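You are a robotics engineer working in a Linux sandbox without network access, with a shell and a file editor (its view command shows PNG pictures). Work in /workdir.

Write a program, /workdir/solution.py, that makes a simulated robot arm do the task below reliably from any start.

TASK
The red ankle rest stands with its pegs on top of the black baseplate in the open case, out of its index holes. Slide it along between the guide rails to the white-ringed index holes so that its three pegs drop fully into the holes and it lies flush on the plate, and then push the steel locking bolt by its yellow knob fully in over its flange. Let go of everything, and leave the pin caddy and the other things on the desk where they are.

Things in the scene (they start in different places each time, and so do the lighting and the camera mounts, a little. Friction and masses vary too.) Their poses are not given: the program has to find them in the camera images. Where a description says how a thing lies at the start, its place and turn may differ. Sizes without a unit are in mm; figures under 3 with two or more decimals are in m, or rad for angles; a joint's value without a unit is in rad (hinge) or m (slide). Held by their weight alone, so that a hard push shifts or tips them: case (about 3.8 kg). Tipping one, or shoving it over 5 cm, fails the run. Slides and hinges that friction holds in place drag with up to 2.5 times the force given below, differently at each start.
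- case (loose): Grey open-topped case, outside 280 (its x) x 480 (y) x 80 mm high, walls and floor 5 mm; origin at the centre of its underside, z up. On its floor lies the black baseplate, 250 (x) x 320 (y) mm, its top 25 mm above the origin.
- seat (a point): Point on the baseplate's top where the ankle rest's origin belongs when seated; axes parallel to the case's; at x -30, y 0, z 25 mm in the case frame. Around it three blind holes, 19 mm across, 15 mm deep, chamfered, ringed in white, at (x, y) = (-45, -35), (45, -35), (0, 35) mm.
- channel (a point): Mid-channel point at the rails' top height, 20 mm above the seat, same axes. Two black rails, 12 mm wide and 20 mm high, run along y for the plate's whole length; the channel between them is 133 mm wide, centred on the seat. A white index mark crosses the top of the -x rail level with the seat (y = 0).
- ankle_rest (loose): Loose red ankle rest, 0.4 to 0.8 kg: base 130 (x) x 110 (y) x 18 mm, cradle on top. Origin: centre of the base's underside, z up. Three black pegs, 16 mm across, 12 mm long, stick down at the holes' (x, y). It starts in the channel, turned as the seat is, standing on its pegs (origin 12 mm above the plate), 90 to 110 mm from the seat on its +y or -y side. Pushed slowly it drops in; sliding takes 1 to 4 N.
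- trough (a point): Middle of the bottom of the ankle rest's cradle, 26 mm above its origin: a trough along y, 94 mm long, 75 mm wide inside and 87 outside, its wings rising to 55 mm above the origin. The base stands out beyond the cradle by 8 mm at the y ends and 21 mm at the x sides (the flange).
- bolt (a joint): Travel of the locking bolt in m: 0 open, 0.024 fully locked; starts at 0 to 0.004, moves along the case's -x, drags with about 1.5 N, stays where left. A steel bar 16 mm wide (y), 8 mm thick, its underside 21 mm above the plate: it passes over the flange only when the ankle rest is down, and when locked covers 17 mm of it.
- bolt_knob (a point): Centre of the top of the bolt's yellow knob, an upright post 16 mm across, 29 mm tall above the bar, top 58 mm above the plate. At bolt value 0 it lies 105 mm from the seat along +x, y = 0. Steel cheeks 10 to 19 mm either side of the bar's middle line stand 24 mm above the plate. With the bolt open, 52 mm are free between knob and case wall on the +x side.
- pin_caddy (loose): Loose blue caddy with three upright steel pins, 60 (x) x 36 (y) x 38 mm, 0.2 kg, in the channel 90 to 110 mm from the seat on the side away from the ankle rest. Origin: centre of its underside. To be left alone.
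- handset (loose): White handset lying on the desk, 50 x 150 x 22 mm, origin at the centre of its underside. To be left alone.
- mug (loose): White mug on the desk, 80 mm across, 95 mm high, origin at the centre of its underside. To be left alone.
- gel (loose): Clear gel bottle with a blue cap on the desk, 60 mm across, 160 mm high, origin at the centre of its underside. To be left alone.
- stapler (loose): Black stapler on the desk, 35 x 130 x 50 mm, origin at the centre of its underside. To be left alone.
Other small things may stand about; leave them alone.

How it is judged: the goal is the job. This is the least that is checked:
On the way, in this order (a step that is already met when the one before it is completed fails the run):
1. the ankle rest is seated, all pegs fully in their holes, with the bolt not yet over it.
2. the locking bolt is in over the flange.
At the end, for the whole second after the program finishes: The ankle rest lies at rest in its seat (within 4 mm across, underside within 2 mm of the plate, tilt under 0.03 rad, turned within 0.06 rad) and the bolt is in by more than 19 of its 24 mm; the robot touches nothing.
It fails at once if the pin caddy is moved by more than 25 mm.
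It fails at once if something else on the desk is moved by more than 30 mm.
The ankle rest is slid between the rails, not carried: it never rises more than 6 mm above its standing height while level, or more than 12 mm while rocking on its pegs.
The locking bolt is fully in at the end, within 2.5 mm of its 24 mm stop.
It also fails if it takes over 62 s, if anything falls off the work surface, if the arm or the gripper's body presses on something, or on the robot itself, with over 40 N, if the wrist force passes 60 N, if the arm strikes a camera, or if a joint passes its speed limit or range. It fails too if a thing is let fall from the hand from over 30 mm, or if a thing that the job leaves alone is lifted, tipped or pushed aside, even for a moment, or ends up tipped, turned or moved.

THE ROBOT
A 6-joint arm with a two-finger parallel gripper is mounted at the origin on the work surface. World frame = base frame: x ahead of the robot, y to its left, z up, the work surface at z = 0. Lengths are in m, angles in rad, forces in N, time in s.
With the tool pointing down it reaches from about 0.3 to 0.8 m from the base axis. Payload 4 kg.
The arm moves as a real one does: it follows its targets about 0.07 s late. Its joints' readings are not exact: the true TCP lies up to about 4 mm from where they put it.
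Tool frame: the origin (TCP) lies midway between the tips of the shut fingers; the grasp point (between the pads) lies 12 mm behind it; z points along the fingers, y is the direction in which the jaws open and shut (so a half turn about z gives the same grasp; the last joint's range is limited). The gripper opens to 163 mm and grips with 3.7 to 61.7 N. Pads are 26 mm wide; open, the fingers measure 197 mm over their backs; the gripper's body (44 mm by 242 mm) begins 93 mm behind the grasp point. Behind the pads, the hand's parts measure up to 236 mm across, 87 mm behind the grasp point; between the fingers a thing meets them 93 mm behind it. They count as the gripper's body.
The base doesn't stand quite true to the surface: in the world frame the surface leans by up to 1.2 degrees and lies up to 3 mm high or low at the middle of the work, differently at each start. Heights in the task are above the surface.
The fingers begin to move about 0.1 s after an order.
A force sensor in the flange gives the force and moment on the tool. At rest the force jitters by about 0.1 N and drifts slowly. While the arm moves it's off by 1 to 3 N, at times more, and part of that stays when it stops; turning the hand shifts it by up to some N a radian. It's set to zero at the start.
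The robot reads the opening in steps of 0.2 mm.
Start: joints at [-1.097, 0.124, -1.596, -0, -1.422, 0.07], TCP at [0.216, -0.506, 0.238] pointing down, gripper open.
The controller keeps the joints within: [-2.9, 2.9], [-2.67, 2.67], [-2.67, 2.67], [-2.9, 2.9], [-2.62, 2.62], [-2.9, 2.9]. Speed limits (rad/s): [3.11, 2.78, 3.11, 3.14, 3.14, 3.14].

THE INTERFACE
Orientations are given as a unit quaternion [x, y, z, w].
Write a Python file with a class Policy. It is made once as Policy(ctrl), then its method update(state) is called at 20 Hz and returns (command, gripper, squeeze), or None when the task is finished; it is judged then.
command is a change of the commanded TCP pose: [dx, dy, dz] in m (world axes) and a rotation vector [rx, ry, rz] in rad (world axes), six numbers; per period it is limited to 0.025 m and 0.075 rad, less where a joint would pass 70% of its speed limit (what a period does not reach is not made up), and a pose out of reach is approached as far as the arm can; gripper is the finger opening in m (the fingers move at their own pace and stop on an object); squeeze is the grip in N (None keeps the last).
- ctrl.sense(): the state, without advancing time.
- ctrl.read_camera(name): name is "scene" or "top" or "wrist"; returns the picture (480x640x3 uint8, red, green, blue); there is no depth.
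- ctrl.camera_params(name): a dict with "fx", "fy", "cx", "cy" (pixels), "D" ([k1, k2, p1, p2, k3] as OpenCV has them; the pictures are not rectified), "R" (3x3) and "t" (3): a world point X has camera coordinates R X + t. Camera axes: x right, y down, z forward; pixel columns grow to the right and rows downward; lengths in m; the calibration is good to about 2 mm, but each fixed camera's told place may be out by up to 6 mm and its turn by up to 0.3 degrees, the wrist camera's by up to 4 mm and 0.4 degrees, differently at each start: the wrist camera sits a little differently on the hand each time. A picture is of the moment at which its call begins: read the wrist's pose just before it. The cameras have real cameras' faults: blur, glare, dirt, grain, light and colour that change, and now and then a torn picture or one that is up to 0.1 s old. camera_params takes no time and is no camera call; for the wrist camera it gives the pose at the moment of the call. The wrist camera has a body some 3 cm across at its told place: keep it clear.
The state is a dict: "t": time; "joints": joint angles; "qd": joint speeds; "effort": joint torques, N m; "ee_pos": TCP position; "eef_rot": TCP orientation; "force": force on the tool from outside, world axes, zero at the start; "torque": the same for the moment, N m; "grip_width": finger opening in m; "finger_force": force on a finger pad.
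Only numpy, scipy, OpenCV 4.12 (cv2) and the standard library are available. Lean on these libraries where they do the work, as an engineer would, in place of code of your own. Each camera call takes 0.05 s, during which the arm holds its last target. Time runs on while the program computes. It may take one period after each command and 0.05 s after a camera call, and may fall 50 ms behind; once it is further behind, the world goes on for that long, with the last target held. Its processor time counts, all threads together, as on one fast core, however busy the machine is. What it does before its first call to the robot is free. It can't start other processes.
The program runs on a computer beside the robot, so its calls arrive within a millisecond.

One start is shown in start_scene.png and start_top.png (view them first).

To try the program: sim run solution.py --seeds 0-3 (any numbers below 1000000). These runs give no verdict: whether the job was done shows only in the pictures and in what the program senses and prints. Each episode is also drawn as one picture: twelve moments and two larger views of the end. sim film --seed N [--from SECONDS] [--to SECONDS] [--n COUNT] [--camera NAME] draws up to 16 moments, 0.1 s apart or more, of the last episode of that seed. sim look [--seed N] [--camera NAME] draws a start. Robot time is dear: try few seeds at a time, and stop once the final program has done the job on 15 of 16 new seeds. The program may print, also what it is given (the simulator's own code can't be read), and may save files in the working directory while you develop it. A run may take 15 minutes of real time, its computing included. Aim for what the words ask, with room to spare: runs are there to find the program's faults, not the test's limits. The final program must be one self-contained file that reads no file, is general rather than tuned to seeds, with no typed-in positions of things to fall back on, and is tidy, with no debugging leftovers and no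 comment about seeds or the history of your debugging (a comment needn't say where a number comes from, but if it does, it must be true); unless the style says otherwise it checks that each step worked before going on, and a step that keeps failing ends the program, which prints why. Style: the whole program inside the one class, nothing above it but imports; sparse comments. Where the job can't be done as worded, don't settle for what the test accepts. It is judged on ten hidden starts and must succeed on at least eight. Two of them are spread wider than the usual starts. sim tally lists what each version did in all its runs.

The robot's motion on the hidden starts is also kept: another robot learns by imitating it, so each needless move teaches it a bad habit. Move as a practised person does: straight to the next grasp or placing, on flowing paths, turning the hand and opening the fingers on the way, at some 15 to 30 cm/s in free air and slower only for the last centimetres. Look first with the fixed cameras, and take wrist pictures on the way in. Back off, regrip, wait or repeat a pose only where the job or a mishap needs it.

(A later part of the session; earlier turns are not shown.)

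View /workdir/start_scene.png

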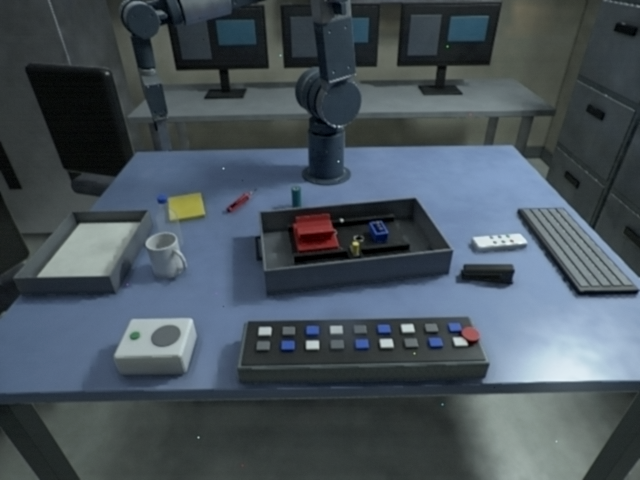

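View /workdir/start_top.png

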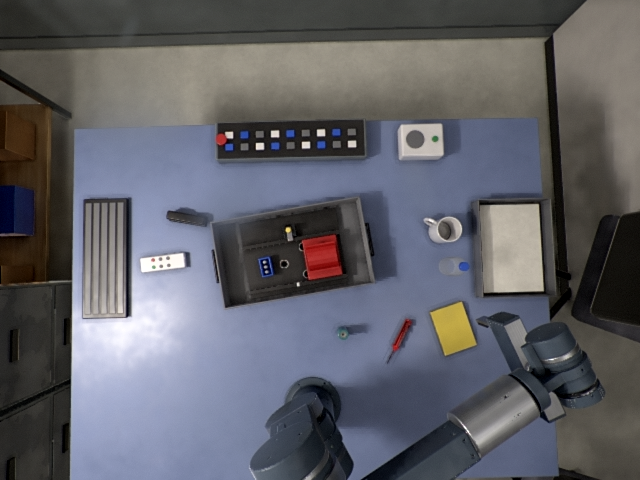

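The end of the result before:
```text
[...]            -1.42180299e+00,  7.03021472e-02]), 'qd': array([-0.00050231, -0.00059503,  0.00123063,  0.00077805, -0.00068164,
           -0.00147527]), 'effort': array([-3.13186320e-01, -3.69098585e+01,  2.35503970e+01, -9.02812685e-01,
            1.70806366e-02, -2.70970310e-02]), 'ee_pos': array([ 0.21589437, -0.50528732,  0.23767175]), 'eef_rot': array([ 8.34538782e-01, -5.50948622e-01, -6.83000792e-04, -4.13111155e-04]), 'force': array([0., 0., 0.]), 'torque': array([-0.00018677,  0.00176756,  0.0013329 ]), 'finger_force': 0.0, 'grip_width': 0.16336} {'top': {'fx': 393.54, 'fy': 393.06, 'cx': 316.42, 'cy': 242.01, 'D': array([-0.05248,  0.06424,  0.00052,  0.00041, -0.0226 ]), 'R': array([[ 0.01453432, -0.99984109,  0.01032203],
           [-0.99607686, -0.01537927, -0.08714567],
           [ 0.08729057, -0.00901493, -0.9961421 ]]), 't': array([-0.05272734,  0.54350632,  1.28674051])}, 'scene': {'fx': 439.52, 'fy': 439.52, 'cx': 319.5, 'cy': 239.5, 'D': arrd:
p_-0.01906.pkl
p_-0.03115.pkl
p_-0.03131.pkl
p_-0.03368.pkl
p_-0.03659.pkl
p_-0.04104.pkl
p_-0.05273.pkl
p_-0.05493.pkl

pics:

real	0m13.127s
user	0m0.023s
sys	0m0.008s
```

```bash
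cd /workdir; cat > v.py <<'E'
import pickle,glob,cv2,numpy as np
from scipy.spatial.transform import Rotation as Ro
T=[];S=[];F=[]
for f in sorted(glob.glob('d/p_*')):
    d=pickle.load(open(f,'rb'))
    T.append(cv2.resize(d['top'][1][0][160:340,190:430],None,fx=2,fy=2,interpolation=cv2.INTER_CUBIC))
    S.append(cv2.resize(d['scene'][1][0][150:330,200:440],None,fx=2,fy=2,interpolation=cv2.INTER_CUBIC))
    F.append(cv2.resize(d['top'][1][0],(480,360)))
    p=d['wrist'][0];R=Ro.from_quat(d['st']['eef_rot']).as_matrix()
    print(R.T@(-p['R'].T@p['t']-d['st']['ee_pos']),-d['top'][0]['R'].T@d['top'][0]['t'],-d['scene'][0]['R'].T@d['scene'][0]['t'])
print(R.T@p['R'].T,R)
g=lambda L:np.vstack([np.hstack(L[i:i+4]) for i in range(0,8,4)])
cv2.imwrite('t.png',np.vstack([g(T),g(S)]));cv2.imwrite('f.png',g(F))
for n in 't','f': cv2.imwrite(n+'.png',cv2.imread(n+'.png')[...,::-1])
cv2.imwrite('w.png',d['wrist'][1][0][...,::-1])
E
python3 v.py
```

View /workdir/t.png

View /workdir/f.png

View /workdir/w.png

```text
[ 0.06920525  0.01460612 -0.17394006] [ 0.44503793 -0.0298052   1.32662778] [ 1.48742792 -0.04576627  0.70010312]
[ 0.06920374  0.01460752 -0.17393874] [ 0.4397689  -0.03966577  1.33273016] [ 1.49768727 -0.00672481  0.73262544]
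[ 0.06920518  0.01460585 -0.17393957] [ 0.42114164 -0.03875528  1.32713085] [ 1.47657229 -0.03872515  0.75799479]
[ 0.06920716  0.01460496 -0.17393604] [ 0.4335108  -0.04203007  1.31545463] [ 1.47952122 -0.05004163  0.73884472]
[ 0.069204    0.01460636 -0.17393958] [ 0.40760029 -0.06194981  1.30923179] [ 1.4604051  -0.05401601  0.72524933]
[ 0.06920442  0.01460531 -0.17393858] [ 0.44102849 -0.05637801  1.30664975] [ 1.47318709 -0.03355351  0.75676121]
[ 0.0692071   0.01460625 -0.17393573] [ 0.42982012 -0.03276036  1.32968487] [ 1.48961229 -0.02926178  0.74305014]
[ 0.06920529  0.01460514 -0.17393821] [ 0.47901116 -0.05000714  1.32185049] [ 1.48515702 -0.0335072   0.73578725]
[[ 3.33840947e-05 -9.71575010e-01 -2.36731912e-01]
 [ 9.99999920e-01 -6.19928382e-05  3.95446409e-04]
 [-3.98881532e-04 -2.36731906e-01  9.71574930e-01]] [[ 3.92898712e-01 -9.19581494e-01 -6.90803163e-04]
 [-9.19580361e-01 -3.92899314e-01  1.44545949e-03]
 [-1.60063389e-03  6.73298489e-05 -9.99998717e-01]]
```

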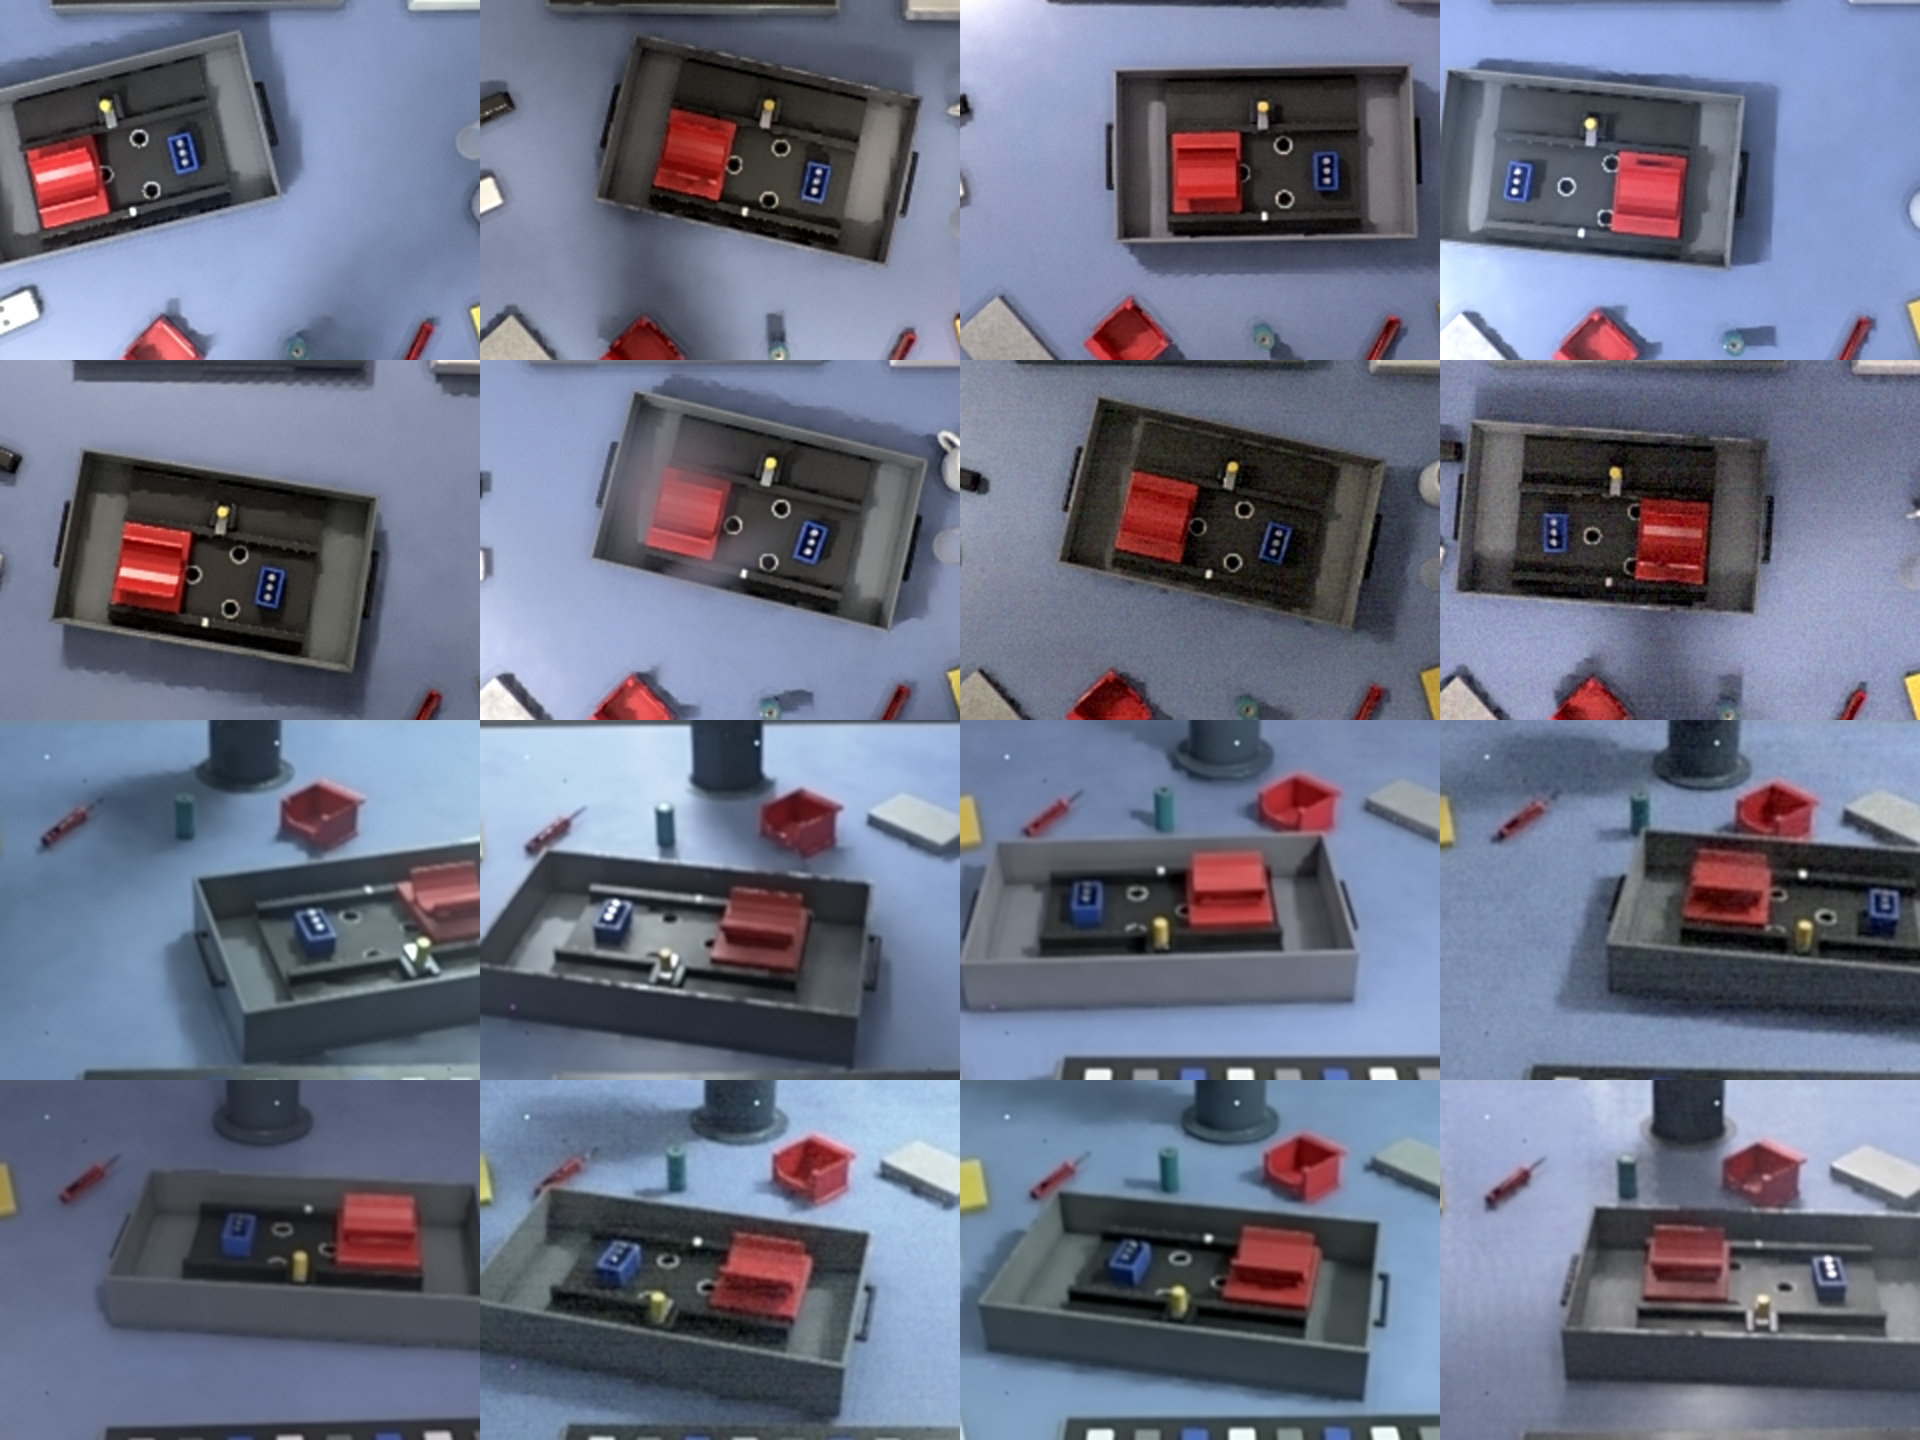

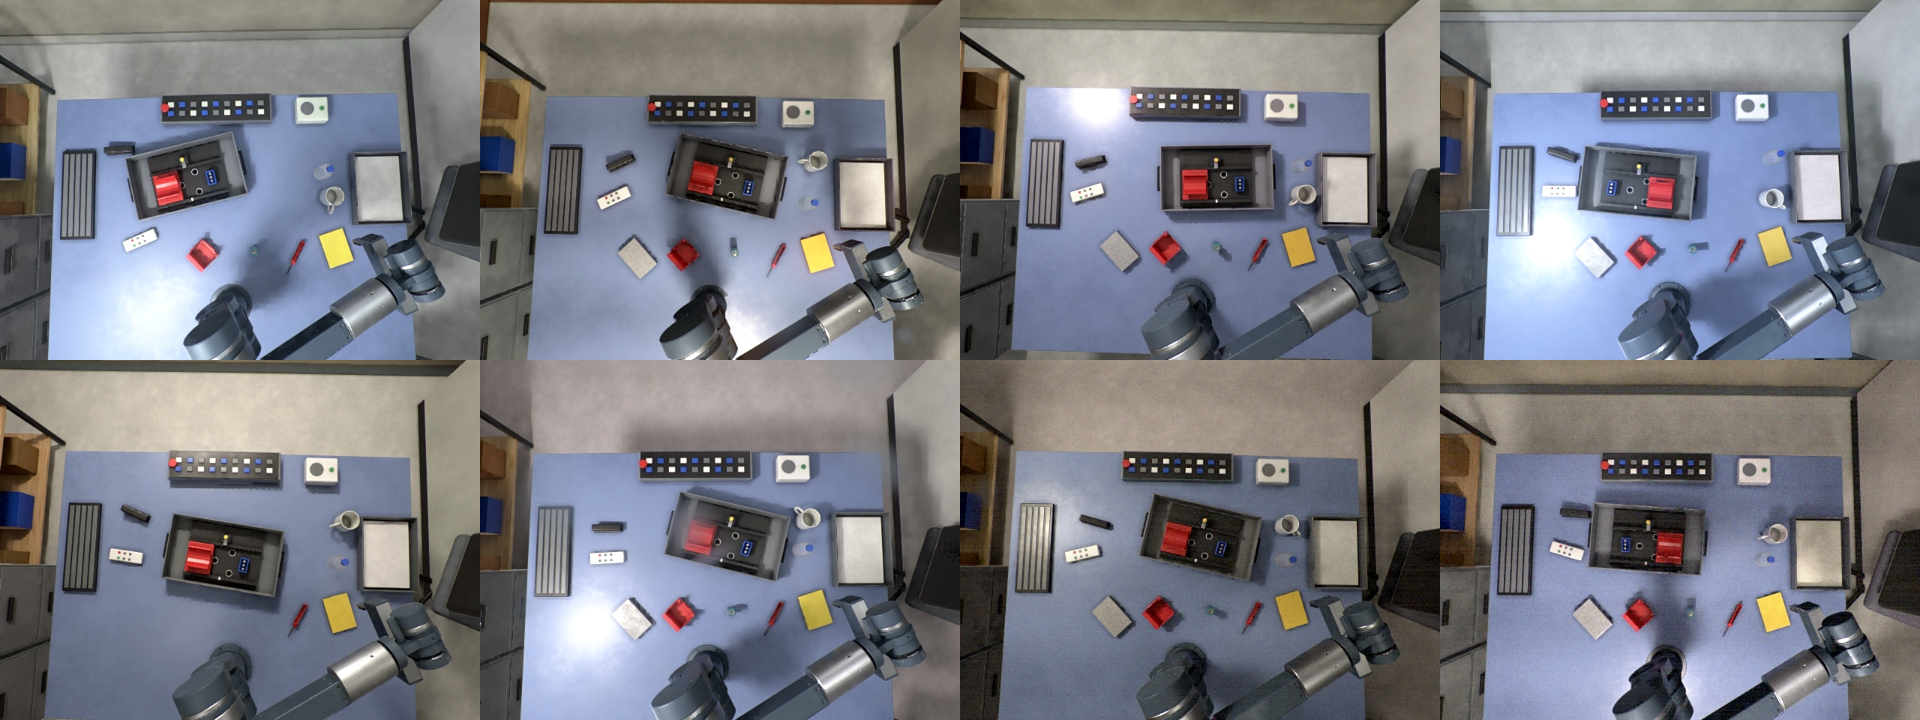

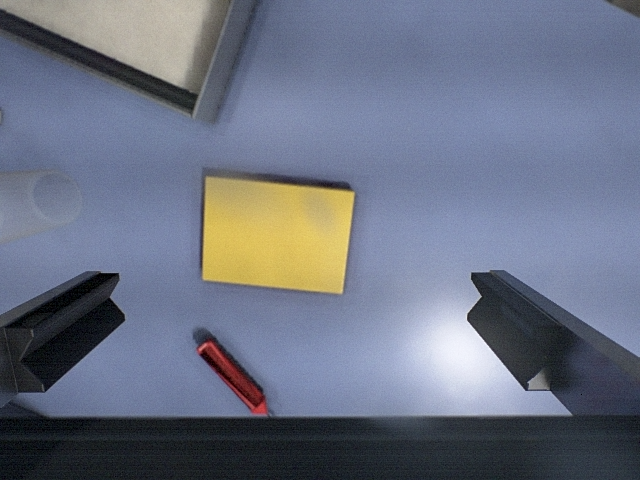

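```bash
cd /workdir; cat > solution.py <<'E'
import cv2
import numpy as np
from scipy.interpolate import BSpline
from scipy.ndimage import gaussian_filter1d, map_coordinates
from scipy.optimize import least_squares
from scipy.spatial.transform import Rotation


class Policy:
    """Pushes the ankle rest into its seat and the bolt over it, both with shut fingers.

    A pose is (x, y, z, yaw) in the world; local points are in the seat's frame.
    """

    class Failure(Exception):
        pass

    DT = 0.05
    PLATE_Z = 0.025
    PEG = 0.012
    REST_HALF = (0.065, 0.055)
    KNOB = np.array([0.105, 0.0, 0.058])
    KNOB_RADIUS = 0.008
    STROKE = 0.024
    MARK = np.array([-0.0725, 0.0, 0.020])
    FINGER_SIDE = 0.013
    FINGER_BACK = 0.017

    def __init__(self, ctrl):
        self.ctrl = ctrl
        self.state = ctrl.sense()
        self.pos = np.array(self.state["ee_pos"])
        self.rot = Rotation.from_quat(self.state["eef_rot"])
        self.steps = self.job()

    def update(self, state):
        self.state = state
        try:
            return next(self.steps, None)
        except self.Failure as why:
            print("Stopped:", why)
            return None

    # Geometry

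    @staticmethod
    def to_world(pose, points):
        return Rotation.from_euler("z", pose[3]).apply(points) + pose[:3]

    @staticmethod
    def to_local(pose, points):
        return Rotation.from_euler("z", -pose[3]).apply(np.asarray(points) - pose[:3])

    @staticmethod
    def intrinsics(cam):
        return np.array([[cam["fx"], 0, cam["cx"]], [0, cam["fy"], cam["cy"]], [0, 0, 1.0]])

    def project(self, cam, points):
        seen = np.reshape(points, (-1, 3)) @ cam["R"].T + cam["t"]
        return cv2.projectPoints(seen, np.zeros(3), np.zeros(3), self.intrinsics(cam), cam["D"])[0][:, 0]

    def unproject(self, cam, pixels, z):
        pixels = np.asarray(pixels, float).reshape(-1, 1, 2)
        flat = cv2.undistortPoints(pixels, self.intrinsics(cam), cam["D"])[:, 0]
        rays = np.c_[flat, np.ones(len(flat))] @ cam["R"]
        eye = -cam["R"].T @ cam["t"]
        return eye + rays * (z - eye[2]) / rays[:, 2:]

    # Vision

    def picture(self, name):
        cam = self.ctrl.camera_params(name)
        image = self.ctrl.read_camera(name)
        return cam, cv2.GaussianBlur(image.astype(np.float32), (0, 0), 0.8)

    @staticmethod
    def tint(image, colour):
        r, g, b = cv2.split(image)
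        if colour == "red":
            return (r - np.maximum(g, b)) / (r + 25)
        return (np.minimum(r, g) - b) / (np.maximum(r, g) + 60)

    @staticmethod
    def blobs(mask, least):
        contours = cv2.findContours(mask.astype(np.uint8), cv2.RETR_EXTERNAL, cv2.CHAIN_APPROX_NONE)[0]
        return [c[:, 0] for c in contours if cv2.contourArea(c) >= least]

    def fit_rim(self, cam, image, seat):
        """Fits the case's outer rim; returns the seat's pose and the share of the rim that was found."""
        corners = np.array([[-0.11, -0.24, 0.055], [0.17, -0.24, 0.055], [0.17, 0.24, 0.055], [-0.11, 0.24, 0.055]])
        rim = np.vstack([np.linspace(a, b, 22)[1:-1] for a, b in zip(corners, np.roll(corners, -1, 0))])
        out = np.repeat([[0, -1, 0], [1, 0, 0], [0, 1, 0], [-1, 0, 0]], 20, 0)
        for reach in (0.024, 0.012, 0.008):
            offsets = np.arange(-reach, reach, 0.001)
            grid = self.to_world(seat, (rim[:, None] + out[:, None] * offsets[:, None]).reshape(-1, 3))
            pixels = self.project(cam, grid).reshape(len(rim), -1, 2).astype(np.float32)
            strips = cv2.remap(image, pixels, None, cv2.INTER_LINEAR)
            slope = np.linalg.norm(gaussian_filter1d(strips, 1.5, axis=1, order=1), axis=2)
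            edge = grid.reshape(len(rim), -1, 3)[np.arange(len(rim)), slope.argmax(1)]

            def misses(p):
                return ((self.to_local(np.insert(p, 2, seat[2]), edge) - rim) * out).sum(1)

            fit = least_squares(misses, seat[[0, 1, 3]], loss="cauchy", f_scale=reach / 4)
            seat = np.insert(fit.x, 2, seat[2])
        return seat, np.mean(np.abs(fit.fun) < 0.003)

    def find_case(self, cam, image):
        """The seat's pose and the rest's offset along the channel, or None."""
        rests, knobs, found = [], [], []
        for blob in self.blobs(self.tint(image, "red") > 0.2, 300):
            outline = self.unproject(cam, blob, self.PLATE_Z + 0.035)[:, :2]
            centre, size, turn = cv2.minAreaRect(outline.astype(np.float32))
            if 0.09 < min(size) and max(size) < 0.17:
                rests.append((np.array(centre), np.radians(turn)))
        for blob in self.blobs(self.tint(image, "yellow") > 0.15, 4):
            outline = self.unproject(cam, blob, self.PLATE_Z + self.KNOB[2])[:, :2]
            if np.ptp(outline, axis=0).max() < 0.04:
                knobs.append(outline.mean(0))
        for centre, turn in rests:
            for knob in knobs:
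                for yaw in turn + np.arange(4) * np.pi / 2:
                    axis = np.array([np.cos(yaw), np.sin(yaw)])
                    seat = np.r_[knob - (self.KNOB[0] - 0.002) * axis, self.PLATE_Z, np.arctan2(*axis[::-1])]
                    x, y, _ = self.to_local(seat, np.r_[centre, 0])
                    if abs(x) < 0.025 and 0.065 < abs(y) < 0.14:
                        seat, share = self.fit_rim(cam, image, seat)
                        found.append((share, seat, self.to_local(seat, np.r_[centre, 0])))
        return found
E
cat > t1.py <<'E'
import pickle,glob,cv2,numpy as np,time
from solution import Policy
P=Policy.__new__(Policy);T=[]
np.set_printoptions(precision=4,suppress=True)
for f in sorted(glob.glob('d/p_*')):
    d=pickle.load(open(f,'rb'));cam=d['top'][0]
    for im in d['top'][1]:
        t=time.time();r=P.find_case(cam,cv2.GaussianBlur(im.astype(np.float32),(0,0),.8));print(r,time.time()-t)
    s=r[0][1]
    px=P.project(cam,P.to_world(s,[P.KNOB,P.MARK,[-.045,-.035,0],[.045,-.035,0],[0,.035,0],[-0.11, -0.24, 0.055], [0.17, -0.24, 0.055], [0.17, 0.24, 0.055], [-0.11, 0.24, 0.055]]))
    o=(px[5:].mean(0)-[100,75]).astype(int)
    c=cv2.resize(im[o[1]:o[1]+150,o[0]:o[0]+200,::-1],None,fx=2.5,fy=2.5,interpolation=cv2.INTER_CUBIC)
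    for p in px: cv2.circle(c,tuple(np.round((p-o+.5)*2.5-.5).astype(int)),2,(0,255,0),-1)
    T.append(c)
cv2.imwrite('t.png',np.vstack([np.hstack(T[i:i+4]) for i in range(0,8,4)]))
E
python3 t1.py
```

View /workdir/t.png

```text
[(np.float64(0.5), array([0.5404, 0.1841, 0.025 , 0.223 ]), array([-0.0063,  0.0871, -0.025 ])), (np.float64(0.4625), array([ 0.6313,  0.3299,  0.025 , -1.3752]), array([ 0.0385, -0.1262, -0.025 ]))] 0.0513918399810791
[(np.float64(0.5375), array([0.5403, 0.1838, 0.025 , 0.2232]), array([-0.0057,  0.0873, -0.025 ])), (np.float64(0.5375), array([ 0.6274,  0.3313,  0.025 , -1.3586]), array([ 0.0387, -0.1229, -0.025 ]))] 0.03168344497680664
[(np.float64(0.5), array([ 0.6881,  0.0255,  0.025 , -1.8323]), array([ 0.0224, -0.1293, -0.025 ])), (np.float64(0.625), array([ 0.5428, -0.0544,  0.025 , -0.2179]), array([-0.0056,  0.0926, -0.025 ]))] 0.03795623779296875
[(np.float64(0.5625), array([ 0.6697,  0.0262,  0.025 , -1.7893]), array([ 0.014, -0.112, -0.025])), (np.float64(0.6), array([ 0.5429, -0.0545,  0.025 , -0.2185]), array([-0.0058,  0.0923, -0.025 ]))] 0.035212039947509766
[(np.float64(0.75), array([ 0.5048, -0.1011,  0.025 ,  0.0351]), array([ 0.0039,  0.092 , -0.025 ])), (np.float64(0.5125), array([ 0.6352,  0.0238,  0.025 , -1.5719]), array([ 0.033 , -0.1296, -0.025 ]))] 0.03279519081115723
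[(np.float64(0.7875), array([ 0.5052, -0.1012,  0.025 ,  0.0368]), array([ 0.0036,  0.0921, -0.025 ])), (np.float64(0.6375), array([ 0.6348,  0.0285,  0.025 , -1.5717]), array([ 0.0376, -0.1293, -0.025 ]))] 0.030354976654052734
[(np.float64(0.6), array([ 0.6127, -0.0021,  0.025 ,  1.4635]), array([ 0.0177,  0.1349, -0.025 ])), (np.float64(0.5875), array([ 0.4976,  0.1303,  0.025 , -0.1113]), array([-0.0058, -0.1017, -0.025 ]))] 0.027187585830688477
[(np.float64(0.6), array([ 0.6128, -0.0018,  0.025 ,  1.4668]), array([ 0.0178,  0.1349, -0.025 ])), (np.float64(0.575), array([ 0.4974,  0.1305,  0.025 , -0.1131]), array([-0.0055, -0.1018, -0.025 ]))] 0.025745630264282227
[(np.float64(0.6125), array([ 0.5924,  0.1472,  0.025 , -1.7084]), array([ 0.0295, -0.13  , -0.025 ])), (np.float64(0.6), array([ 0.4435,  0.0412,  0.025 , -0.1383]), array([ 0.003 ,  0.0959, -0.025 ]))] 0.02447199821472168
[(np.float64(0.7375), array([ 0.5921,  0.1482,  0.025 , -1.6966]), array([ 0.029 , -0.1296, -0.025 ])), (np.float64(0.6375), array([ 0.4435,  0.0411,  0.025 , -0.1386]), array([ 0.003,  0.096, -0.025]))] 0.02692103385925293
[(np.float64(0.6375), array([ 0.6942,  0.0126,  0.025 , -1.813 ]), array([ 0.021, -0.136, -0.025])), (np.float64(0.75), array([ 0.5348, -0.0803,  0.025 , -0.2497]), array([-0.0043,  0.1074, -0.025 ]))] 0.026788711547851562
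[(np.float64(0.5875), array([ 0.694 ,  0.0118,  0.025 , -1.8181]), array([ 0.0208, -0.1359, -0.025 ])), (np.float64(0.7625), array([ 0.5347, -0.0803,  0.025 , -0.2491]), array([-0.0042,  0.1074, -0.025 ]))] 0.023415565490722656
[(np.float64(0.55), array([ 0.684 ,  0.034 ,  0.025 , -1.8528]), array([ 0.0237, -0.1292, -0.025 ])), (np.float64(0.6125), array([ 0.5284, -0.0511,  0.025 , -0.2079]), array([ 0.004 ,  0.1013, -0.025 ]))] 0.027547121047973633
[(np.float64(0.475), array([ 0.6776,  0.0391,  0.025 , -1.8353]), array([ 0.0256, -0.1221, -0.025 ])), (np.float64(0.5875), array([ 0.5286, -0.0513,  0.025 , -0.2072]), array([ 0.0038,  0.1005, -0.025 ]))] 0.04056739807128906
[(np.float64(0.4625), array([0.5177, 0.8012, 0.025 , 0.0375]), array([-0.0124,  0.1092, -0.025 ])), (np.float64(0.45), array([ 0.606 ,  0.9147,  0.025 , -1.5748]), array([ 0.0053, -0.1048, -0.025 ])), (np.float64(0.5375), array([ 0.5314,  0.8021,  0.025 , -0.0402]), array([-0.0345,  0.1064, -0.025 ])), (np.float64(0.575), array([ 0.6421,  0.8993,  0.025 , -1.5208]), array([-0.0175, -0.1402, -0.025 ])), (np.float64(0.475), array([ 0.6242, -0.0322,  0.025 ,  1.4773]), array([ 0.0093,  0.1098, -0.025 ])), (np.float64(0.5375), array([ 0.5231,  0.0835,  0.025 , -0.0546]), array([-0.0022, -0.0964, -0.025 ]))] 0.1126406192779541
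[(np.float64(0.4875), array([ 0.6402,  0.9145,  0.025 , -1.571 ]), array([ 0.0084, -0.1437, -0.025 ])), (np.float64(0.475), array([ 0.6304, -0.0462,  0.025 ,  1.5362]), array([ 0.0289,  0.1157, -0.025 ])), (np.float64(0.425), array([ 0.5267,  0.0878,  0.025 , -0.0597]), array([-0.0049, -0.1016, -0.025 ]))] 0.04939413070678711
Traceback (most recent call last):
  File "/workdir/t1.py", line 12, in <module>
    c=cv2.resize(im[o[1]:o[1]+150,o[0]:o[0]+200,::-1],None,fx=2.5,fy=2.5,interpolation=cv2.INTER_CUBIC)
cv2.error: OpenCV(4.12.0) /io/opencv/modules/imgproc/src/resize.cpp:4208: error: (-215:Assertion failed) !ssize.empty() in function 'resize'
```

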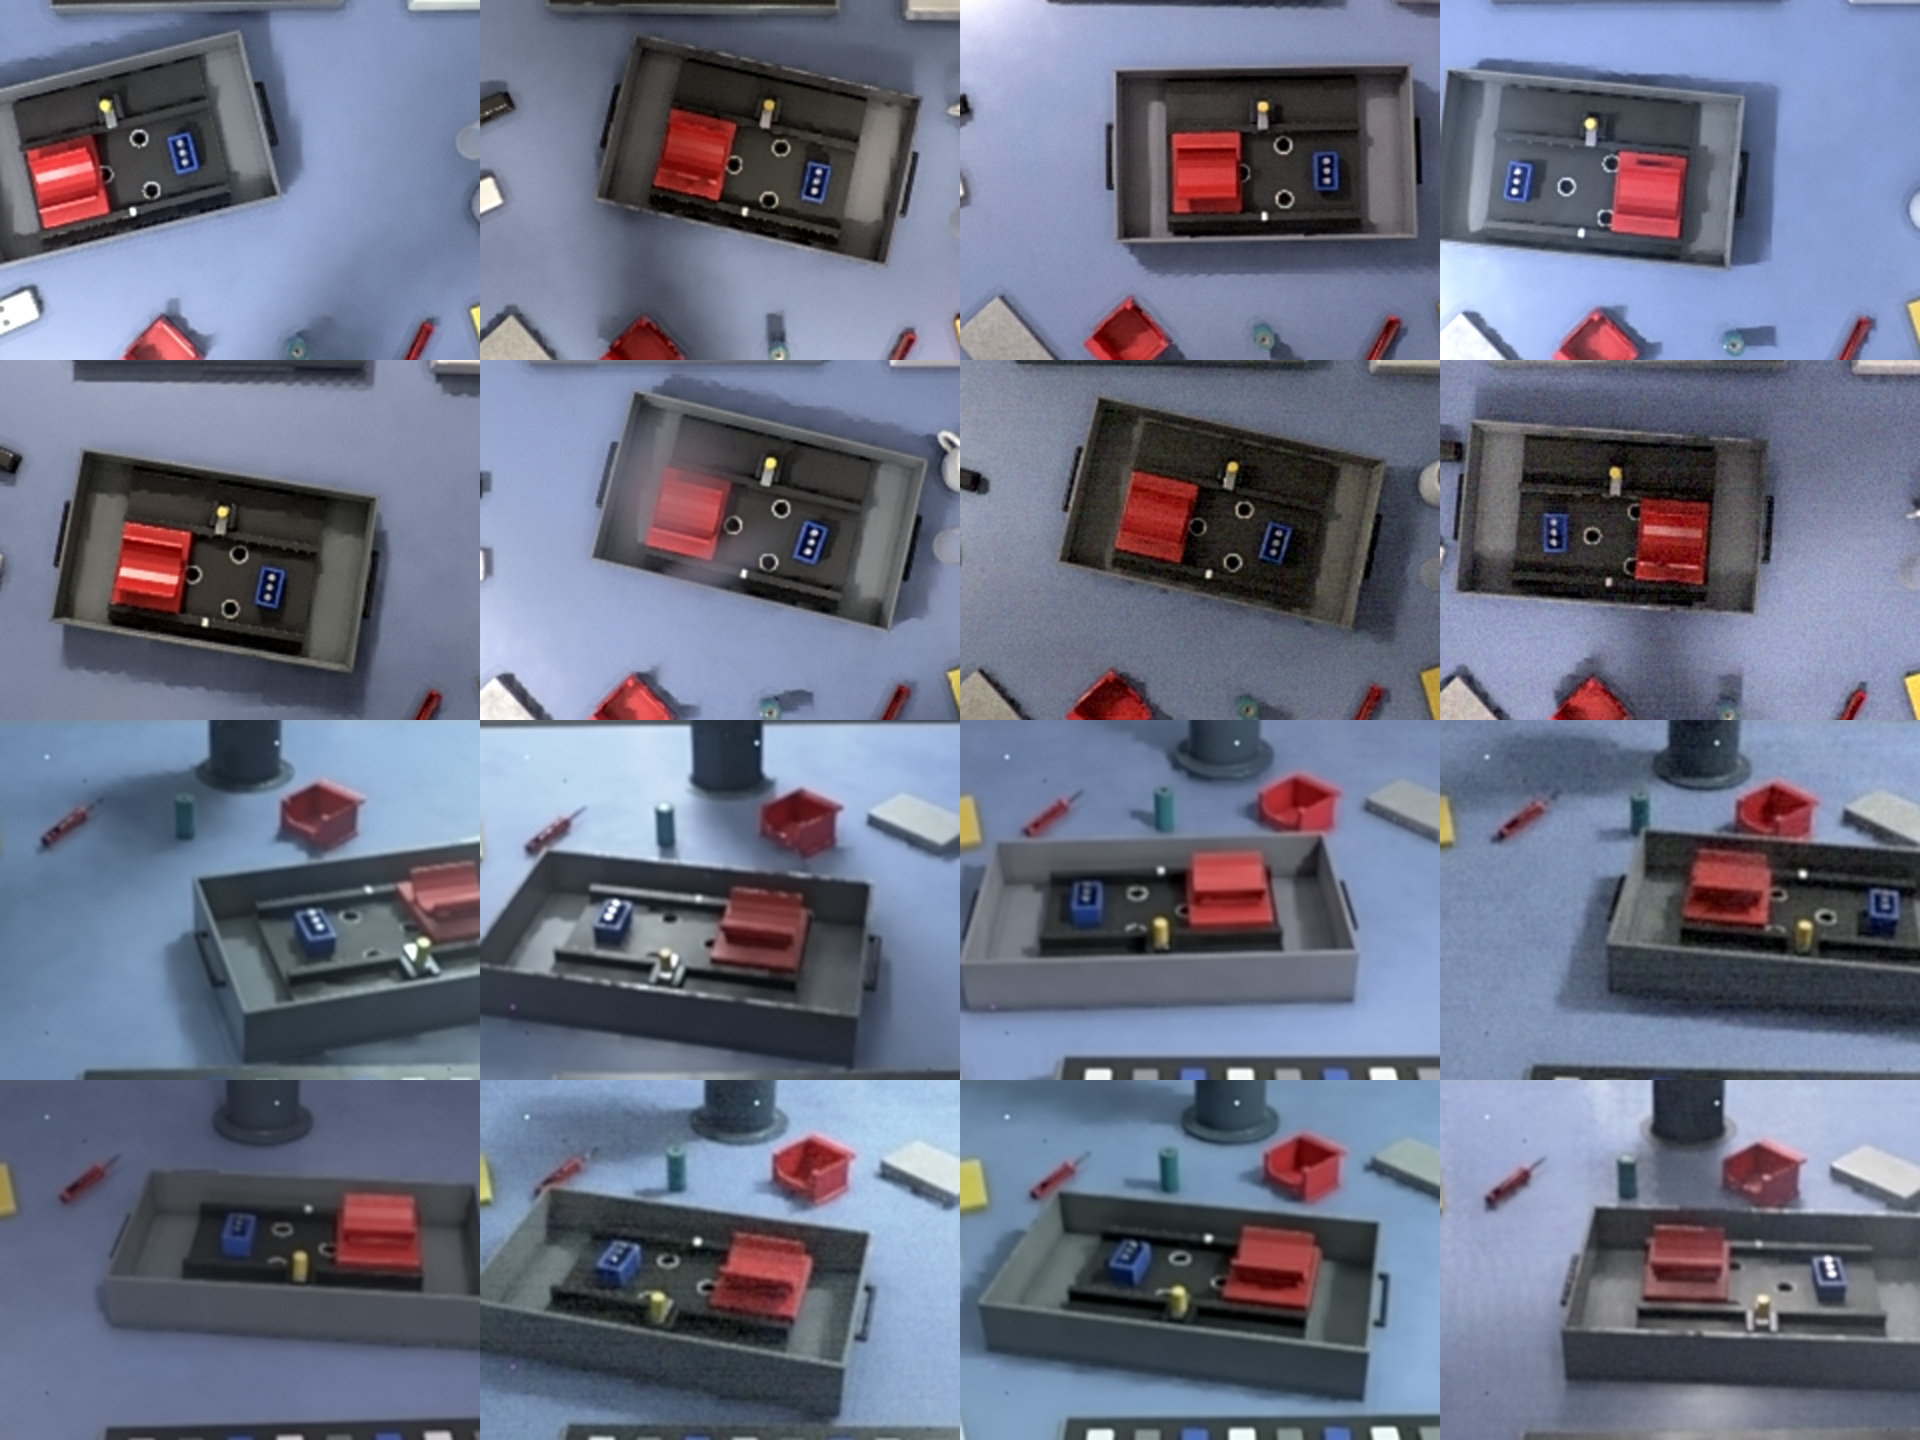

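```bash
cd /workdir; python3 - <<'E'
s=open('solution.py').read()
s=s[:s.index('    def fit_rim')]
s=s.replace("    FINGER_SIDE","    HOLES = np.array([[-0.045, -0.035, 0], [0.045, -0.035, 0], [0, 0.035, 0]])\n    RING_RADIUS = 0.0125\n    FINGER_SIDE",1)
s+='''    def landmark_maps(self, image, scale):
        """How much each pixel looks like the knob, the index mark and each hole, at `scale` pixels a metre."""
        white = image.min(axis=2)
        radius = self.RING_RADIUS * scale
        span = np.arange(-round(radius) - 2, round(radius) + 3)
        distance = np.hypot(*np.meshgrid(span, span)).astype(np.float32)
        ring, spot = (cv2.matchTemplate(np.pad(white, span[-1], "edge"), shape.astype(np.float32), cv2.TM_CCOEFF_NORMED)
                      for shape in (np.exp(-(distance - radius) ** 2 / 2), np.exp(-(distance / radius * 2) ** 2)))
        return [2 * self.tint(image, "yellow"), spot] + [np.maximum(ring, 0) ** 2] * 3

    def find_case(self, cam, image):
        """The seat's pose and the rest's offset along the channel from a top picture, or None."""
        rests, knobs, found = [], [], []
        for blob in self.blobs(self.tint(image, "red") > 0.2, 300):
            outline = self.unproject(cam, blob, self.PLATE_Z + 0.035)[:, :2]
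            centre, size, _ = cv2.minAreaRect(outline.astype(np.float32))
            if 0.08 < min(size) and max(size) < 0.18 and np.hypot(*centre) < 0.85:
                rests.append(np.r_[centre, 0])
        for blob in self.blobs(self.tint(image, "yellow") > 0.12, 3):
            outline = self.unproject(cam, blob, self.PLATE_Z + self.KNOB[2])
            if np.ptp(outline, axis=0).max() < 0.045:
                knobs.append(outline.mean(0))
        maps = self.landmark_maps(image, cam["fx"] / (-cam["R"].T @ cam["t"])[2])
        marks = np.vstack([self.KNOB - [0.002, 0, 0.003], self.MARK, self.HOLES])
        for rest, knob, side in itertools.product(rests, knobs, (-1, 1)):
            dx, dy, _ = knob - rest
            if not 0.115 < np.hypot(dx, dy) < 0.175:
                continue
            for yaw in np.arctan2(dy, dx) + side * np.pi / 4 + np.arange(-0.2, 0.2, 0.005):
                seat = np.r_[self.to_world(np.r_[knob, yaw], -self.KNOB), yaw]
                pixels = self.project(cam, self.to_world(seat, marks))
                shifts = np.mgrid[-3:3:25j, -3:3:25j].reshape(2, -1).T
                score = sum(map_coordinates(m, (p + shifts).T[::-1], order=1) for m, p in zip(maps, pixels))
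                seat[:3] = self.unproject(cam, self.project(cam, seat[:3]) + shifts[score.argmax()], seat[2])[0]
                found.append((score.max(), seat, self.to_local(seat, rest)[1], side))
        return [max([f for f in found if f[3]==k], key=lambda f: f[0]) for k in (-1,1)]
'''
open('solution.py','w').write("import itertools\n\n"+s)
E
sed -i 's/s=r\[0\]\[1\]/s=max(r,key=lambda f:f[0])[1]/' t1.py; python3 t1.py
```

View /workdir/t.png

```text
[(np.float32(1.1041774), array([ 0.5858,  0.2972,  0.025 , -1.0753]), np.float64(-0.07643111911099998), -1), (np.float32(2.6178968), array([0.5342, 0.1844, 0.025 , 0.2205]), np.float64(0.08543697975447653), 1)] 0.08640503883361816
[(np.float32(1.1107268), array([ 0.5859,  0.2974,  0.025 , -1.0759]), np.float64(-0.07618182098574024), -1), (np.float32(2.6205003), array([0.5342, 0.1846, 0.025 , 0.2199]), np.float64(0.0851442683841349), 1)] 0.07194113731384277
[(np.float32(0.9384456), array([ 0.6413,  0.0304,  0.025 , -1.618 ]), np.float64(-0.0841414405013476), -1), (np.float32(2.531832), array([ 0.5356, -0.0594,  0.025 , -0.2172]), np.float64(0.09909543815635662), 1)] 0.07356476783752441
[(np.float32(0.9860202), array([ 0.6431,  0.0301,  0.025 , -1.6378]), np.float64(-0.08608631798060182), -1), (np.float32(2.579607), array([ 0.5361, -0.0596,  0.025 , -0.217 ]), np.float64(0.09868579111319098), 1)] 0.07656598091125488
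[(np.float32(1.2112986), array([ 0.5853,  0.0047,  0.025 , -1.3477]), np.float64(-0.08085324791906454), -1), (np.float32(2.576438), array([ 0.5086, -0.101 ,  0.025 ,  0.0481]), np.float64(0.09197175491081229), 1)] 0.07123541831970215
[(np.float32(1.1653804), array([ 0.5853,  0.0046,  0.025 , -1.353 ]), np.float64(-0.08086802047015086), -1), (np.float32(2.586931), array([ 0.5089, -0.1012,  0.025 ,  0.0478]), np.float64(0.0921979268276671), 1)] 0.06912398338317871
[(np.float32(2.535376), array([ 0.4924,  0.1331,  0.025 , -0.1039]), np.float64(-0.10383204983843014), -1), (np.float32(0.8439124), array([0.5844, 0.0142, 0.025 , 1.4919]), np.float64(0.10481106334687748), 1)] 0.0746157169342041
[(np.float32(2.553604), array([ 0.4926,  0.1332,  0.025 , -0.1038]), np.float64(-0.10401659541359627), -1), (np.float32(0.8538127), array([0.5845, 0.0143, 0.025 , 1.507 ]), np.float64(0.10479855368789588), 1)] 0.07252645492553711
[(np.float32(1.0014589), array([ 0.5539,  0.1286,  0.025 , -1.622 ]), np.float64(-0.0944831841587602), -1), (np.float32(2.562123), array([ 0.4469,  0.0414,  0.025 , -0.1362]), np.float64(0.09529590325846557), 1)] 0.07245039939880371
[(np.float32(0.99668306), array([ 0.554 ,  0.1285,  0.025 , -1.6227]), np.float64(-0.094396265696443), -1), (np.float32(2.56799), array([ 0.4468,  0.0409,  0.025 , -0.1319]), np.float64(0.09572904503225739), 1)] 0.07029843330383301
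[(np.float32(1.0574013), array([ 0.6526, -0.0003,  0.025 , -1.7404]), np.float64(-0.09837627408379843), -1), (np.float32(2.6696262), array([ 0.532 , -0.0781,  0.025 , -0.2396]), np.float64(0.10594252156674742), 1)] 0.07478523254394531
[(np.float32(1.0343642), array([ 0.662 , -0.0043,  0.025 , -1.8404]), np.float64(-0.10885504589548926), -1), (np.float32(2.6510837), array([ 0.532 , -0.0781,  0.025 , -0.2396]), np.float64(0.10594252156674742), 1)] 0.07289457321166992
[(np.float32(1.2437038), array([ 0.6666,  0.0173,  0.025 , -1.9335]), np.float64(-0.1165867288929335), -1), (np.float32(3.1846251), array([ 0.5333, -0.0524,  0.025 , -0.2077]), np.float64(0.10157281893173371), 1)] 0.07306098937988281
[(np.float32(1.2159529), array([ 0.6645,  0.0201,  0.025 , -1.9189]), np.float64(-0.11368151959333002), -1), (np.float32(3.315209), array([ 0.5327, -0.0526,  0.025 , -0.2081]), np.float64(0.10097171196426247), 1)] 0.11446309089660645
[(np.float32(2.6041465), array([ 0.52  ,  0.0839,  0.025 , -0.0581]), np.float64(-0.09663527310011619), -1), (np.float32(1.0753982), array([ 0.6037, -0.0206,  0.025 ,  1.3927]), np.float64(0.08801986816569315), 1)] 0.07486343383789062
[(np.float32(2.5048287), array([ 0.5218,  0.084 ,  0.025 , -0.0594]), np.float64(-0.0975306144812977), -1), (np.float32(1.0127279), array([ 0.6037, -0.0234,  0.025 ,  1.3664]), np.float64(0.08815097670290158), 1)] 0.07560157775878906
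```

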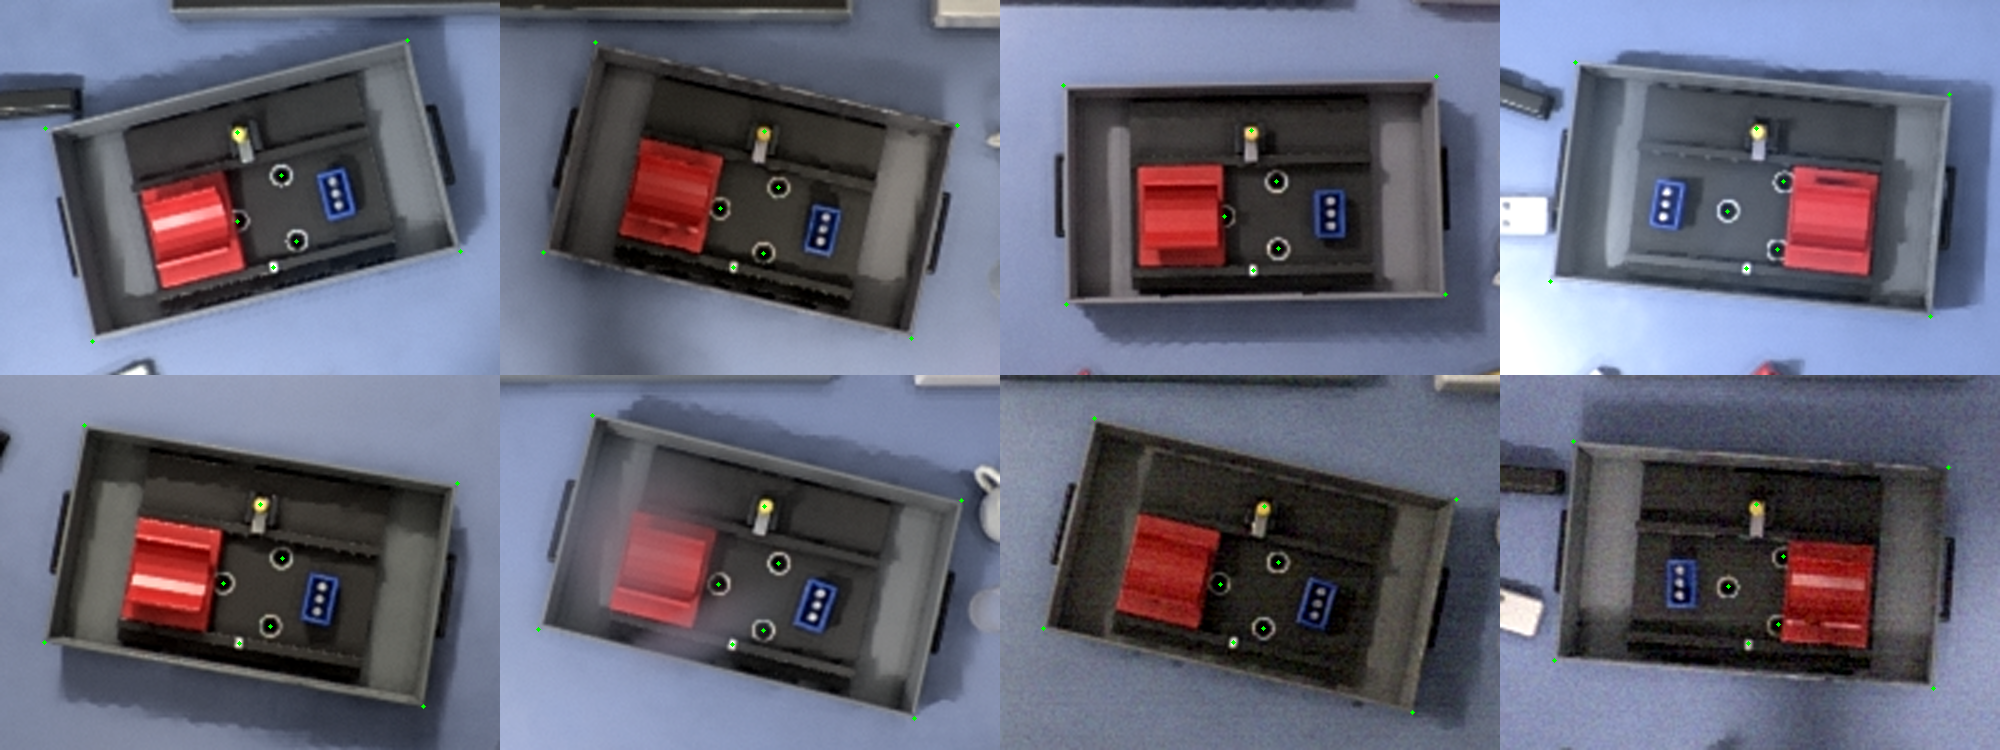

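```bash
cd /workdir; python3 - <<'E'
s=open('solution.py').read()
s=s.replace("RING_RADIUS = 0.0125","RING_RADIUS = 0.0135")
s=s.replace("        return [max([f for f in found if f[3]==k], key=lambda f: f[0]) for k in (-1,1)]\n","        return max(found, key=lambda f: f[0])\n")
s+='''
    # Motion

    def order(self, pos, rot=None):
        rot = self.rot if rot is None else rot
        step = np.r_[pos - self.pos, (rot * self.rot.inv()).as_rotvec()]
        step /= max(1, np.linalg.norm(step[:3]) / 0.024, np.linalg.norm(step[3:]) / 0.07)
        self.pos = self.pos + step[:3]
        self.rot = Rotation.from_rotvec(step[3:]) * self.rot
        return step, 0.0, 30.0

    def glide(self, via, rot=None, speed=0.28, end_speed=0.0):
        points = np.vstack([self.pos, via])
        degree = min(2, len(points) - 1)
        knots = np.r_[[0] * degree, np.linspace(0, 1, len(points) - degree + 1), [1] * degree]
        path = BSpline(knots, points, degree)(np.linspace(0, 1, 200))
        chords = np.diff(path, axis=0)
        ds = np.linalg.norm(chords, axis=1) + 1e-9
        bend = np.linalg.norm(np.diff(chords / ds[:, None], axis=0), axis=1) / ds[1:]
        v = np.r_[0, np.minimum(speed, np.sqrt(0.6 / (bend + 1e-6))), end_speed]
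        s = np.r_[0, ds.cumsum()]
        v = np.sqrt((v ** 2 + 2 * 0.6 * np.abs(s[:, None] - s)).min(1))
        times = np.r_[0, (2 * ds / (v[1:] + v[:-1])).cumsum()]
        start, rot0, now = self.state["t"], self.rot, 0
        turn = np.zeros(3) if rot is None else (rot * rot0.inv()).as_rotvec()
        while now < times[-1]:
            now = self.ctrl.sense()["t"] - start + self.DT
            u = min(1, now / (0.6 * times[-1]))
            yield self.order(np.array([np.interp(now, times, c) for c in path.T]),
                             Rotation.from_rotvec(turn * u * u * (3 - 2 * u)) * rot0)

    def push(self, way, far, slow, limit):
        start, f0 = self.pos, self.state["force"]
        while (self.pos - start) @ way < far:
            if (f0 - self.state["force"]) @ way > limit:
                break
            yield self.order(self.pos + way * self.DT * np.clip(3*(slow-(self.pos - start) @ way),0.012,0.06))

    def job(self):
        _, seat, along, side = self.find_case(*self.picture("top"))
        self.seat = seat
        print(seat, along)
        W = lambda p: self.to_world(seat, p)
        rot = Rotation.from_euler("xz", [np.pi, seat[3] - np.pi / 2])
        y = along + side * (0.055 + 0.013 + 0.02)
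        self.phase='go'
        yield from self.glide(W([[0, y, 0.2], [0, y, 0.1], [0, y, 0.016]]), rot)
        self.phase='push'
        yield from self.push(W([0, -side, 0]) - seat[:3], abs(y) - 0.068 + 0.02, abs(y) - 0.068 - 0.01, 9)
        self.phase='go2'
        y = self.to_local(seat, self.pos)[1] + side * 0.008
        yield from self.glide(W([[0, y, 0.018], [0, y, 0.085], [0.139, 0, 0.095], [0.139, 0, 0.042]]))
        self.phase='bolt'
        yield from self.push(W([-1, 0, 0]) - seat[:3], 0.055, 0.02, 10)
        self.phase='out'
        x = self.to_local(seat, self.pos)[0] + 0.01
        yield from self.glide(W([[x, 0, 0.044], [x, 0, 0.14]]))
'''
open('solution.py','w').write(s)
E
cat > tail.py <<'E'

import pickle
Base=Policy
class Policy(Base):
    def __init__(s,c):
        Base.__init__(s,c); s.log=[]; s.pics=[]; s.n=0; s.phase=''
    def picture(s,name):
        st=s.ctrl.sense(); r=Base.picture(s,name); s.pics.append((name,s.phase,st,r[0],r[1].round().astype(np.uint8))); return r
    def update(s,st):
        s.n+=1
        if EXTRA and s.n%6==0 and st['t']>1.5 and s.phase not in('push','bolt'): s.picture('wrist')
        r=Base.update(s,st)
        s.log.append((s.phase,st,s.pos.copy()))
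        if r is None:
            k='%.5f'%s.ctrl.camera_params('top')['t'][0]; print('key',k)
            pickle.dump(dict(log=s.log,pics=s.pics,seat=getattr(s,'seat',None)),open('d/%s_%s.pkl'%(TAG,k),'wb'))
        return r
E
(cat solution.py; echo "EXTRA=1;TAG='a'"; cat tail.py) > dev.py; sim run dev.py --seeds 0-1; ls pics
cat > lg.py <<'E'
import pickle,sys,numpy as np
from solution import Policy as P
np.set_printoptions(precision=1,suppress=True,linewidth=150,floatmode='fixed',sign=' ')
d=pickle.load(open(sys.argv[1],'rb'));s=d['seat'];z=np.r_[0,0,0,s[3]]
for ph,st,p in d['log']:
    if float(sys.argv[2])<st['t']<float(sys.argv[3]):print(ph,'%.2f'%st['t'],P.to_local(s,p)*1e3,P.to_local(s,st['ee_pos'])*1e3,P.to_local(z,st['force']))
E
```

```text
seed 0: ran (13.9 s)
  peaks (forces smoothed over 0.04 s; joint_speed as a share of its limit): {'wrist_N': 11.0, 'joint_speed': 0.35}
  printed:
    [ 0.53204768 -0.07810333  0.025      -0.239561  ] 0.10594252156674742
    key -0.04104
seed 1: ran (14.75 s)
  peaks (forces smoothed over 0.04 s; joint_speed as a share of its limit): {'wrist_N': 11.22, 'joint_speed': 0.37}
  printed:
    [0.53418746 0.18436852 0.025      0.22052314] 0.08543697975447653
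    key -0.01906
seed 0 drawn, picture: /workdir/pics/film_10_0.png
seed 1 drawn, picture: /workdir/pics/film_10_1.png
2 run
film_10_0.png
film_10_1.png
```

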